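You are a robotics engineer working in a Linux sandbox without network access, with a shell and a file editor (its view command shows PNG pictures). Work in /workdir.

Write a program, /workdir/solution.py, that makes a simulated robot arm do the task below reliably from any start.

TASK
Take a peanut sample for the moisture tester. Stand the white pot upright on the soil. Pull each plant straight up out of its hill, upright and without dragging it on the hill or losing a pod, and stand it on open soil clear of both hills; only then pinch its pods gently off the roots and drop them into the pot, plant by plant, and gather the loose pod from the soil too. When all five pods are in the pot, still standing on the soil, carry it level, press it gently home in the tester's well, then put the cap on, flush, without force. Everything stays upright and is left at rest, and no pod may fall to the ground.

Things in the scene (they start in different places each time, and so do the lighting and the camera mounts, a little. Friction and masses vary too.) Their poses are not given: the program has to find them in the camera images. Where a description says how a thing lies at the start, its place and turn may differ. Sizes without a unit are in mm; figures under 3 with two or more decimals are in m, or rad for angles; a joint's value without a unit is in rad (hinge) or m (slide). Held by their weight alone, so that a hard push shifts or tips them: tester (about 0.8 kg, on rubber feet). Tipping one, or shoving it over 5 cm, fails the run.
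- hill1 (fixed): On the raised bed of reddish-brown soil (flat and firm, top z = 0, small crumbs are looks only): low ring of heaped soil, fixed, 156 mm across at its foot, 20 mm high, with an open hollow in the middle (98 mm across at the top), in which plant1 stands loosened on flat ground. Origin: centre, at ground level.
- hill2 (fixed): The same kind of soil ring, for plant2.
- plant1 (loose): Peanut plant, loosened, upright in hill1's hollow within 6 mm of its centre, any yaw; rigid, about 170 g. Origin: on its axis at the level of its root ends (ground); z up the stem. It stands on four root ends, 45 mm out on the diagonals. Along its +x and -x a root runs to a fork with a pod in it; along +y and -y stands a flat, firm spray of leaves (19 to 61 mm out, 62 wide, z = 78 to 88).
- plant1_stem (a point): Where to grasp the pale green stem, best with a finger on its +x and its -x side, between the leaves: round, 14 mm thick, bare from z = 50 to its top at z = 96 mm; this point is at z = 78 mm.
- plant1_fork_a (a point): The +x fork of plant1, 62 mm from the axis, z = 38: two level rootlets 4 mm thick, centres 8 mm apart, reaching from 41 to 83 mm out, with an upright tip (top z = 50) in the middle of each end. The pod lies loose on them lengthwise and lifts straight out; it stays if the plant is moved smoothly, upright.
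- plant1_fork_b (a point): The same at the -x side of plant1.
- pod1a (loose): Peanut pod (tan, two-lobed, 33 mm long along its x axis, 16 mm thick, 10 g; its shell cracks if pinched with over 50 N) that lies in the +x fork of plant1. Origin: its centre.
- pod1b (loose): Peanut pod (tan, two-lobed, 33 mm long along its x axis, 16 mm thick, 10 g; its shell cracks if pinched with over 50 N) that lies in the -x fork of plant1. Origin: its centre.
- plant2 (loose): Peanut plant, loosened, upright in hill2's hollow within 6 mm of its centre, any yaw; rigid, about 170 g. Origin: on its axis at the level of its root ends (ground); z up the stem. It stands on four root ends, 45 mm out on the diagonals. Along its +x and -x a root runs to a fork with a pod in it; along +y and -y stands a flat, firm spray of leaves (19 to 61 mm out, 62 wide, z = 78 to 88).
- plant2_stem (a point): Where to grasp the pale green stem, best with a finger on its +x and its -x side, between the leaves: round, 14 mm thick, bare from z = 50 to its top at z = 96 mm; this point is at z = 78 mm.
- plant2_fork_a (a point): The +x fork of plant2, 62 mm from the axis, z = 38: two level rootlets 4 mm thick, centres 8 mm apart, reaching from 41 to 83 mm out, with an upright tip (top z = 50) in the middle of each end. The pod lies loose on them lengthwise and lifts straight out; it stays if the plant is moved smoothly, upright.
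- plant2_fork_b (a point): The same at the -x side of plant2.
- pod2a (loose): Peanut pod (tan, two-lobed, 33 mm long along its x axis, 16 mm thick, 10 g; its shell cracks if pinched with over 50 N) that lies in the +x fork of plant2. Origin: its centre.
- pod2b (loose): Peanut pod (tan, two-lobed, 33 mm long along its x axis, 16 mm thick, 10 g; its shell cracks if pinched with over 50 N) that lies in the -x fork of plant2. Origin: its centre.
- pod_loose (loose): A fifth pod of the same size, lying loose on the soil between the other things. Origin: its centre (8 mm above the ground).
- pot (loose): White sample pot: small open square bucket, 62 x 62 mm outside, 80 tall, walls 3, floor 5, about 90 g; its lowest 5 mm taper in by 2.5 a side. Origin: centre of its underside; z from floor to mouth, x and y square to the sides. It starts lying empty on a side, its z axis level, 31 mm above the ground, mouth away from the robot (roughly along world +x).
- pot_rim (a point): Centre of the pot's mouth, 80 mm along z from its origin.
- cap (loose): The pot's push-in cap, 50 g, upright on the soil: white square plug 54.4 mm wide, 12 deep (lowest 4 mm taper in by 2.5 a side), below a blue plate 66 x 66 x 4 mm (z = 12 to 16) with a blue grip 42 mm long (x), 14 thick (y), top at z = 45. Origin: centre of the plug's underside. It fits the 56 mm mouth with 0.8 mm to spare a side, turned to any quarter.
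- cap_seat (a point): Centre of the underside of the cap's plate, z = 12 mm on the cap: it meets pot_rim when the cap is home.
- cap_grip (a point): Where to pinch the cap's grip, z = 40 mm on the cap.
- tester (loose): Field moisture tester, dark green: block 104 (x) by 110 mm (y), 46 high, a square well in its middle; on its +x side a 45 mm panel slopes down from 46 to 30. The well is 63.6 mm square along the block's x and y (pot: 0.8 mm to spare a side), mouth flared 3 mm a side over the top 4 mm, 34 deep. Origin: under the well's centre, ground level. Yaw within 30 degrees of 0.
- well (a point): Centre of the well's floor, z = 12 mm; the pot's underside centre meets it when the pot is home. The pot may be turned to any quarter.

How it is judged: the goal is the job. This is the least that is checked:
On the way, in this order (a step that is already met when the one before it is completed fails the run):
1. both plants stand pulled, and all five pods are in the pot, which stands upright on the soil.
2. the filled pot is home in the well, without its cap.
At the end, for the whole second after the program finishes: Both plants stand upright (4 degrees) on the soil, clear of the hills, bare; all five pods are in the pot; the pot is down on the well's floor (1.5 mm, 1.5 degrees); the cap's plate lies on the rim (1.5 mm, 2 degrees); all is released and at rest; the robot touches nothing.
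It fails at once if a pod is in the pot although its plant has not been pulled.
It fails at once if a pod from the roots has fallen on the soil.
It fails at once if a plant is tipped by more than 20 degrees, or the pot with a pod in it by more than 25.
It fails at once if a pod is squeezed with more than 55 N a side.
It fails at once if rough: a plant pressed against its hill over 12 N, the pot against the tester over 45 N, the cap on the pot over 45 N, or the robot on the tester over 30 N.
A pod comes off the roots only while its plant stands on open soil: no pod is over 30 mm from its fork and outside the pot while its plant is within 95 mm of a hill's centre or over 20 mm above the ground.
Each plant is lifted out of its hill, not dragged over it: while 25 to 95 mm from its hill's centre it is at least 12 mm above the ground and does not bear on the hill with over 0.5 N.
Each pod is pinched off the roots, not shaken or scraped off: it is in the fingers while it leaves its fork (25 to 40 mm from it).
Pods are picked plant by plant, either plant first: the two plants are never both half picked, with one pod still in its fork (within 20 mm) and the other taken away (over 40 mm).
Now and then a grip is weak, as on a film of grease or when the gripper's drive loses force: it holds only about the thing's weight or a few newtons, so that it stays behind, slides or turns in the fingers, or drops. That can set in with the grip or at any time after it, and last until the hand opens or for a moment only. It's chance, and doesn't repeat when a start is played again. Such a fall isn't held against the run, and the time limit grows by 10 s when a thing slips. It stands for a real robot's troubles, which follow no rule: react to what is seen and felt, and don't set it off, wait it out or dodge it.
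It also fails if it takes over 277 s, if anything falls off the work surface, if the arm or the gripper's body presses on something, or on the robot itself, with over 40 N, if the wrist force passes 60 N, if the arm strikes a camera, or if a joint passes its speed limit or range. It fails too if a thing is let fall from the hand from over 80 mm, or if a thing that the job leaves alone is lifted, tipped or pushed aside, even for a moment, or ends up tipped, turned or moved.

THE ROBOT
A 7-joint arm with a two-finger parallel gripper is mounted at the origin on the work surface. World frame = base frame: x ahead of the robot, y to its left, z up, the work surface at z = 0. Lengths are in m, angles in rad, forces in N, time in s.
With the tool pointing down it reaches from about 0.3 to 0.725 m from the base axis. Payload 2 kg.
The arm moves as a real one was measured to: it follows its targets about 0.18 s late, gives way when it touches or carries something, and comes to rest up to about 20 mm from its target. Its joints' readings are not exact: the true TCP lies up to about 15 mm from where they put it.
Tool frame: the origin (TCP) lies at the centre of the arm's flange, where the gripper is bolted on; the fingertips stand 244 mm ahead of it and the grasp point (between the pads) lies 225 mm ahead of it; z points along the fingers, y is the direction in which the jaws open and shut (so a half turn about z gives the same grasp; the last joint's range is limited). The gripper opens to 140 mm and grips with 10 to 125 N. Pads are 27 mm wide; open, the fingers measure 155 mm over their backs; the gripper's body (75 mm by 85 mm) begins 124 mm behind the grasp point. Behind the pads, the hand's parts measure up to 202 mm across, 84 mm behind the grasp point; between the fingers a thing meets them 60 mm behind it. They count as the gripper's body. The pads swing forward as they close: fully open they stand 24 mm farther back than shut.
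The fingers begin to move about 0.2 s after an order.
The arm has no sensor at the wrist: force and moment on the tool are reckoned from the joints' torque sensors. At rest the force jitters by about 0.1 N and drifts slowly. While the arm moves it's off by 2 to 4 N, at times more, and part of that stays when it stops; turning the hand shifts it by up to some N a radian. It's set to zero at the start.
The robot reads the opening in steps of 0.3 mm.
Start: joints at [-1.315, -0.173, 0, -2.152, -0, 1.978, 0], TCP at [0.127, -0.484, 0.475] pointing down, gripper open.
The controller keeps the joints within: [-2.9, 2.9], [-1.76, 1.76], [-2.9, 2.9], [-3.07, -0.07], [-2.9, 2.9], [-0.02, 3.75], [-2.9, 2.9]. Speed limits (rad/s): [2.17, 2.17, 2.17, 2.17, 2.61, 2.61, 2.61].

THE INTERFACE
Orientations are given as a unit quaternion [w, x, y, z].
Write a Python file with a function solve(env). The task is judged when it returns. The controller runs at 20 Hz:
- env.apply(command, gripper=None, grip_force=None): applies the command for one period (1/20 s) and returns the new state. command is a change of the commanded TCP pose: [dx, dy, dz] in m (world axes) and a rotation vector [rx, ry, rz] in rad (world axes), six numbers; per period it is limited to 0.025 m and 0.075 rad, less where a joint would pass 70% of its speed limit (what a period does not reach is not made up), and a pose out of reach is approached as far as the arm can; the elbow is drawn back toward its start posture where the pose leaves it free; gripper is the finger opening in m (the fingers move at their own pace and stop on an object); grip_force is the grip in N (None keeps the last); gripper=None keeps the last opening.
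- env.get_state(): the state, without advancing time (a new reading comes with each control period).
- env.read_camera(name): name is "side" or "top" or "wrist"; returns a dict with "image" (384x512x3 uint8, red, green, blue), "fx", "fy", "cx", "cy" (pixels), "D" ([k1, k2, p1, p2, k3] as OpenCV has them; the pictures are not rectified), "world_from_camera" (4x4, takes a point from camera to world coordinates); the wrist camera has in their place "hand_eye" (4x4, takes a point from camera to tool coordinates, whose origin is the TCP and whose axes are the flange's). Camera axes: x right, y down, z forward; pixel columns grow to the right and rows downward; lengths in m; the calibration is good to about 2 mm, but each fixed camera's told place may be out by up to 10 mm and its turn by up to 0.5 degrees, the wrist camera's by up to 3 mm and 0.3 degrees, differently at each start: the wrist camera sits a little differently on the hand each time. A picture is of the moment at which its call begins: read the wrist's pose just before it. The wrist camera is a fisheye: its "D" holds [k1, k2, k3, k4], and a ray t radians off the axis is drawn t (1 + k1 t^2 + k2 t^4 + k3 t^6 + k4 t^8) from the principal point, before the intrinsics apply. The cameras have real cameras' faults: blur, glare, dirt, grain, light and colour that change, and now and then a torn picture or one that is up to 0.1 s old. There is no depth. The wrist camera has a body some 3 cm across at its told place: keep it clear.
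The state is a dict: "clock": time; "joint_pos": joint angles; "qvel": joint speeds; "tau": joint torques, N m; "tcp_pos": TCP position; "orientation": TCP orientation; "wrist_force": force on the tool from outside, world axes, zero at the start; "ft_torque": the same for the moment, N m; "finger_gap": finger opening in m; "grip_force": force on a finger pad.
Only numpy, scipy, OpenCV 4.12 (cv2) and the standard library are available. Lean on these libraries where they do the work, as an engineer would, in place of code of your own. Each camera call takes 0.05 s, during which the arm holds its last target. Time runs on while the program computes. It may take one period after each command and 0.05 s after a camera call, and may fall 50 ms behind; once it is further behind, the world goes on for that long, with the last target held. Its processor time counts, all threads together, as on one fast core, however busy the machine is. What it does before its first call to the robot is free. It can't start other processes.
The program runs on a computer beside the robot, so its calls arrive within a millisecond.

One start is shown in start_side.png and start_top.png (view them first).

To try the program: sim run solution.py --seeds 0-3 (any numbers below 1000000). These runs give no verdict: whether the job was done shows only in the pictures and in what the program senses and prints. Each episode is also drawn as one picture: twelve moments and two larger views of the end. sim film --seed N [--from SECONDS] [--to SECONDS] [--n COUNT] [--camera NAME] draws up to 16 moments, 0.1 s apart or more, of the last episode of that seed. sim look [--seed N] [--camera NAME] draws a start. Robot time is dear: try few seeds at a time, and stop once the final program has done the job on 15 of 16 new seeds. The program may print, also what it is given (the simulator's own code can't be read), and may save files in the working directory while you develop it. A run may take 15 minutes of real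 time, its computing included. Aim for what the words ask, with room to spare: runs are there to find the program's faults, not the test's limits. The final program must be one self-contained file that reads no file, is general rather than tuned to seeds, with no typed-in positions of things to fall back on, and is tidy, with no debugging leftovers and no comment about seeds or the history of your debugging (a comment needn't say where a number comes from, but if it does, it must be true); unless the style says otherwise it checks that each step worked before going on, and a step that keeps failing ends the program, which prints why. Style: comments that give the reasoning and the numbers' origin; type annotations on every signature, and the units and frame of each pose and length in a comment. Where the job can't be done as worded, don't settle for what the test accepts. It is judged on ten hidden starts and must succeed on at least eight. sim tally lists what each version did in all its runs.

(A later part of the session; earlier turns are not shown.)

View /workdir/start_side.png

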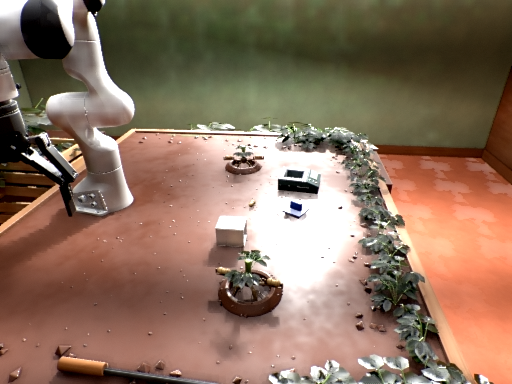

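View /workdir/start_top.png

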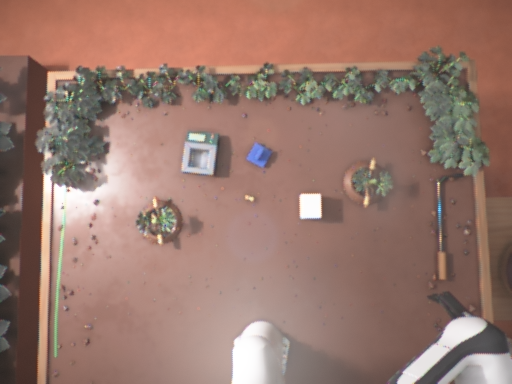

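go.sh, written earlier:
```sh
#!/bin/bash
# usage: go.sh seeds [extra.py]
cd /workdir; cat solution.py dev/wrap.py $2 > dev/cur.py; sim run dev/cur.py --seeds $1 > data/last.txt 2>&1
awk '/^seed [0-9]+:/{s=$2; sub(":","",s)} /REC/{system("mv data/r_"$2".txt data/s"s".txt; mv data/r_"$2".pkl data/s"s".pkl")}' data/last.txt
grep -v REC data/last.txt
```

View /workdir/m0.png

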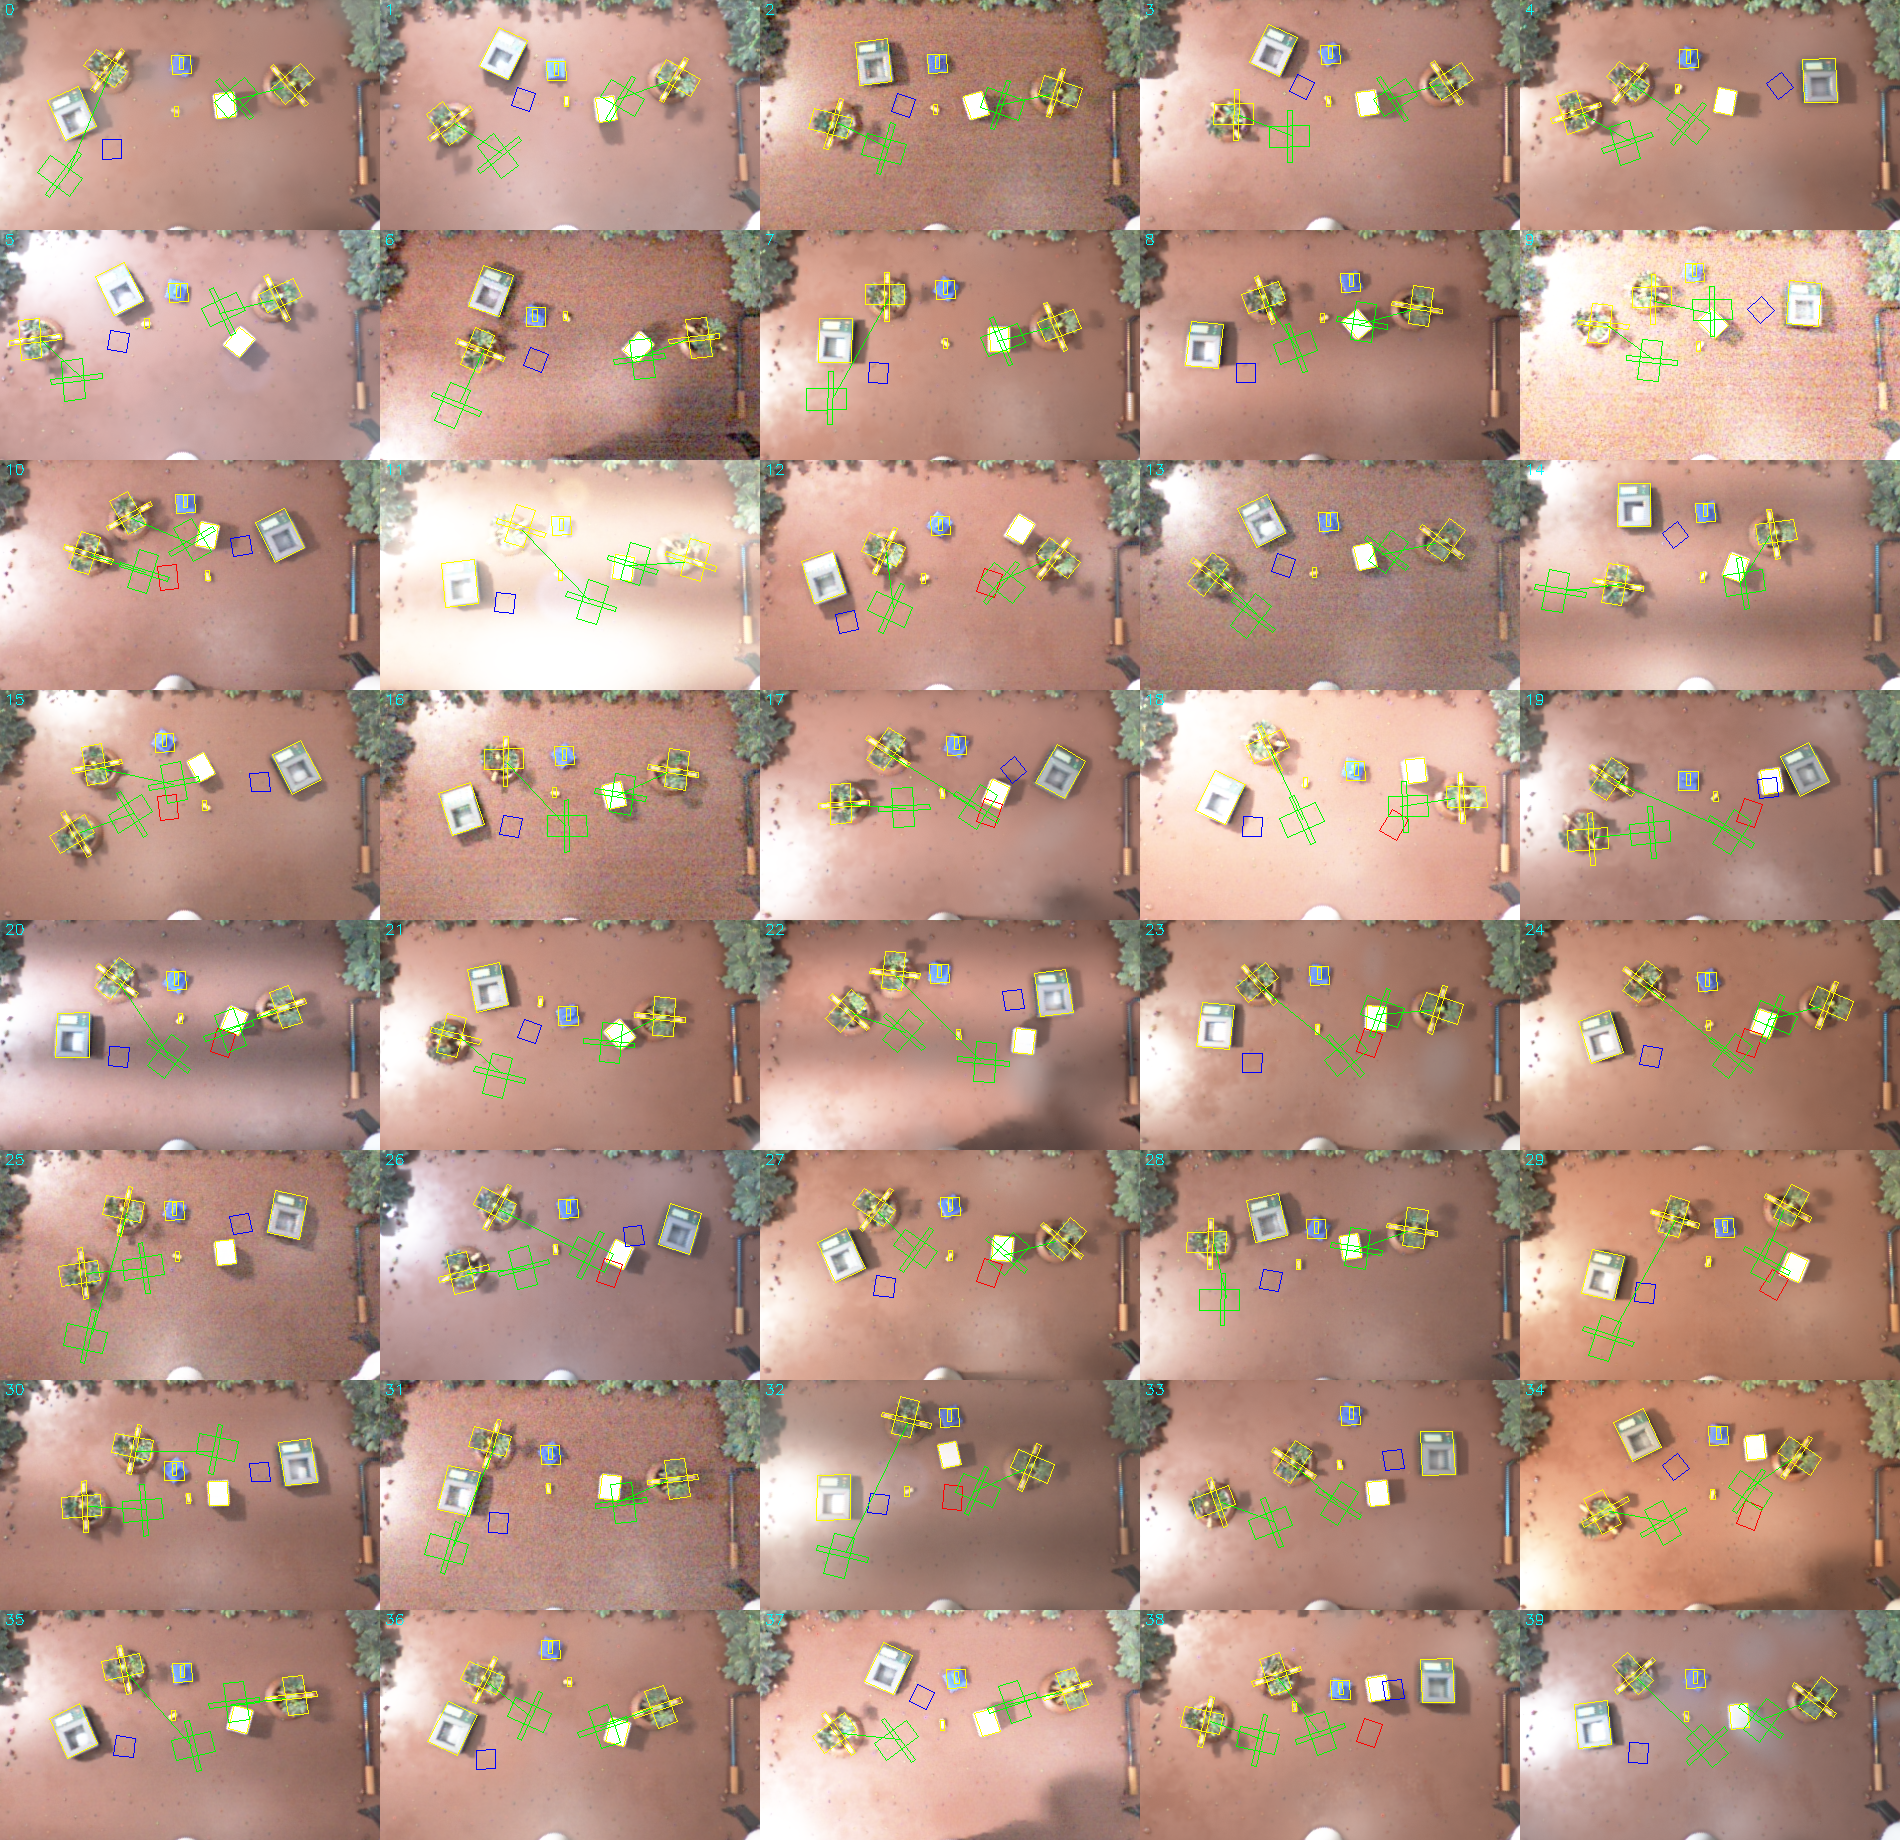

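```bash
cd /workdir; python3 - <<'E'
import sys; sys.path.insert(0,'dev'); from ed import Ed
e=Ed()
e.between("        # The plant far out to one side",'        self.attempt("put the pot in the tester"','''        # The plant far out to one side has the fewest places to go, so it is first; the loose pod
        # then goes, which frees the middle of the bed for the other.
        near, far = sorted(self.plants, key=lambda plant: apart(plant.place, self.pot.place))
        self.harvest(far)
        self.attempt("gather the loose pod", partial(self.gather, loose))
        self.harvest(near)
''')
e.rep('''    def attempt(self''','''    def harvest(self, plant: Thing) -> None:
        self.attempt(f"pull {plant.name}", partial(self.pull, plant))
        for fork, left in ((0, (1,)), (1, ())):
            pod = Thing("pod", pod_shape, POD_BLOCKS, np.eye(4), fork=(plant, FORKS[fork]))
            self.attempt(f"pick pod {fork + 1} of {plant.name}", partial(self.gather, pod))
            plant.shape = partial(plant_shape, pods=left)

    def attempt(self''')
e.save()
E
sed -i 's/hs.append(h);/hs.append((float(h),round(apart(pl,p0),2))); j.things=[t for t in j.things if t.name!="pod"];/; s/        pl=j.plan_plant/        p0=p.place; pl=j.plan_plant/' dev/t_layout.py; OMP_NUM_THREADS=1 python3 dev/t_layout.py | sed 's/room.*\[/[/; s/cpu.*//' | paste - - - ; time dev/go.sh 0-2
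```

```text
0  [(0.038, 0.19), (0.038, 0.19)] 	1  [(0.038, 0.19), (0.038, 0.19)] 	2  [(0.038, 0.19), (0.038, 0.19)] 
3  [(0.038, 0.19), (0.038, 0.19)] 	4  [(0.038, 0.2), (0.038, 0.19)] 	5  [(0.038, 0.19), (0.038, 0.19)] 
6  [(0.038, 0.19), (0.038, 0.19)] 	7  [(0.038, 0.19), (0.038, 0.19)] 	8  [(0.038, 0.19), (0.038, 0.19)] 
9  [(0.038, 0.2), (0.038, 0.2)] 	10 SHIFT [(0.038, 0.2), (0.038, 0.23)] 	11  [(0.038, 0.19), (0.038, 0.2)] 
12 SHIFT [(0.038, 0.2), (0.038, 0.19)] 	13  [(0.038, 0.19), (0.038, 0.19)] 	14  [(0.038, 0.19), (0.038, 0.19)] 
15 SHIFT [(0.038, 0.19), (0.038, 0.26)] 	16  [(0.038, 0.19), (0.038, 0.2)] 	17 SHIFT [(0.038, 0.2), (0.038, 0.27)] 
18 SHIFT [(0.038, 0.19), (0.038, 0.19)] 	19 SHIFT [(0.038, 0.2), (0.038, 0.34)] 	20 SHIFT [(0.038, 0.19), (0.038, 0.2)] 
21  [(0.038, 0.19), (0.038, 0.2)] 	22  [(0.038, 0.2), (0.038, 0.28)] 	23 SHIFT [(0.038, 0.19), (0.038, 0.2)] 
24 SHIFT [(0.038, 0.19), (0.038, 0.19)] 	25  [(0.038, 0.2), (0.038, 0.43)] 	26 SHIFT [(0.038, 0.2), (0.038, 0.33)] 
27 SHIFT [(0.038, 0.19), (0.038, 0.19)] 	28  [(0.038, 0.2), (0.038, 0.19)] 	29 SHIFT [(0.038, 0.19), (0.038, 0.2)] 
30  [(0.038, 0.2), (0.038, 0.27)] 	31  [(0.038, 0.19), (0.038, 0.26)] 	32 SHIFT [(0.038, 0.19), (0.038, 0.19)] 
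33  [(0.038, 0.19), (0.038, 0.19)] 	34 SHIFT [(0.038, 0.2), (0.038, 0.2)] 	35  [(0.038, 0.19), (0.038, 0.22)] 
36  [(0.038, 0.19), (0.038, 0.19)] 	37  [(0.038, 0.19), (0.038, 0.2)] 	38 SHIFT [(0.038, 0.19), (0.038, 0.21)] 
39  [(0.038, 0.19), (0.038, 0.22)] 		
seed 0: ran (130.68 s, 13.58 s of it while the program computed)
  peaks (forces smoothed over 0.04 s; joint_speed as a share of its limit): {'wrist_N': 5.56, 'joint_speed': 0.53}
  printed:
    41.8 s: done: stand the pot up
    61.2 s: done: pull plant 2
    89.3 s: setback: the pod is not to be seen where it should be
    104.8 s: setback: the fingers closed to 32 mm on the pod
    115.4 s: setback: the pod is nowhere on the soil
    Stopped: there is no open soil for plant 1
    wall 562
seed 1: ran (145.02 s, 8.07 s of it while the program computed)
  peaks (forces smoothed over 0.04 s; joint_speed as a share of its limit): {'wrist_N': 11.63, 'joint_speed': 0.54}
  printed:
    33.2 s: done: stand the pot up
    46.1 s: done: pull plant 2
    56.2 s: done: pick pod 1 of plant 2
    65.4 s: done: pick pod 2 of plant 2
    74.7 s: done: gather the loose pod
    88.0 s: done: pull plant 1
    94.3 s: setback: the pod slipped out of the fingers
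    103.7 s: done: pick pod 1 of plant 1
    112.9 s: done: pick pod 2 of plant 1
    130.0 s: done: put the pot in the tester
    143.5 s: done: put the cap on
    wall 630
seed 2: ran (145.02 s, 8.82 s of it while the program computed)
  peaks (forces smoothed over 0.04 s; joint_speed as a share of its limit): {'wrist_N': 12.33, 'joint_speed': 0.54}
  printed:
    34.0 s: done: stand the pot up
    48.0 s: done: pull plant 2
    59.1 s: done: pick pod 1 of plant 2
    69.5 s: done: pick pod 2 of plant 2
    79.5 s: done: gather the loose pod
    93.0 s: done: pull plant 1
    102.7 s: done: pick pod 1 of plant 1
    113.0 s: done: pick pod 2 of plant 1
    129.9 s: done: put the pot in the tester
    143.5 s: done: put the cap on
    wall 630
seed 0 drawn, picture: /workdir/pics/film_12_0.png
seed 1 drawn, picture: /workdir/pics/film_12_1.png
seed 2 drawn, picture: /workdir/pics/film_12_2.png
3 run

real	10m46.720s
user	0m0.120s
sys	0m0.095s
```

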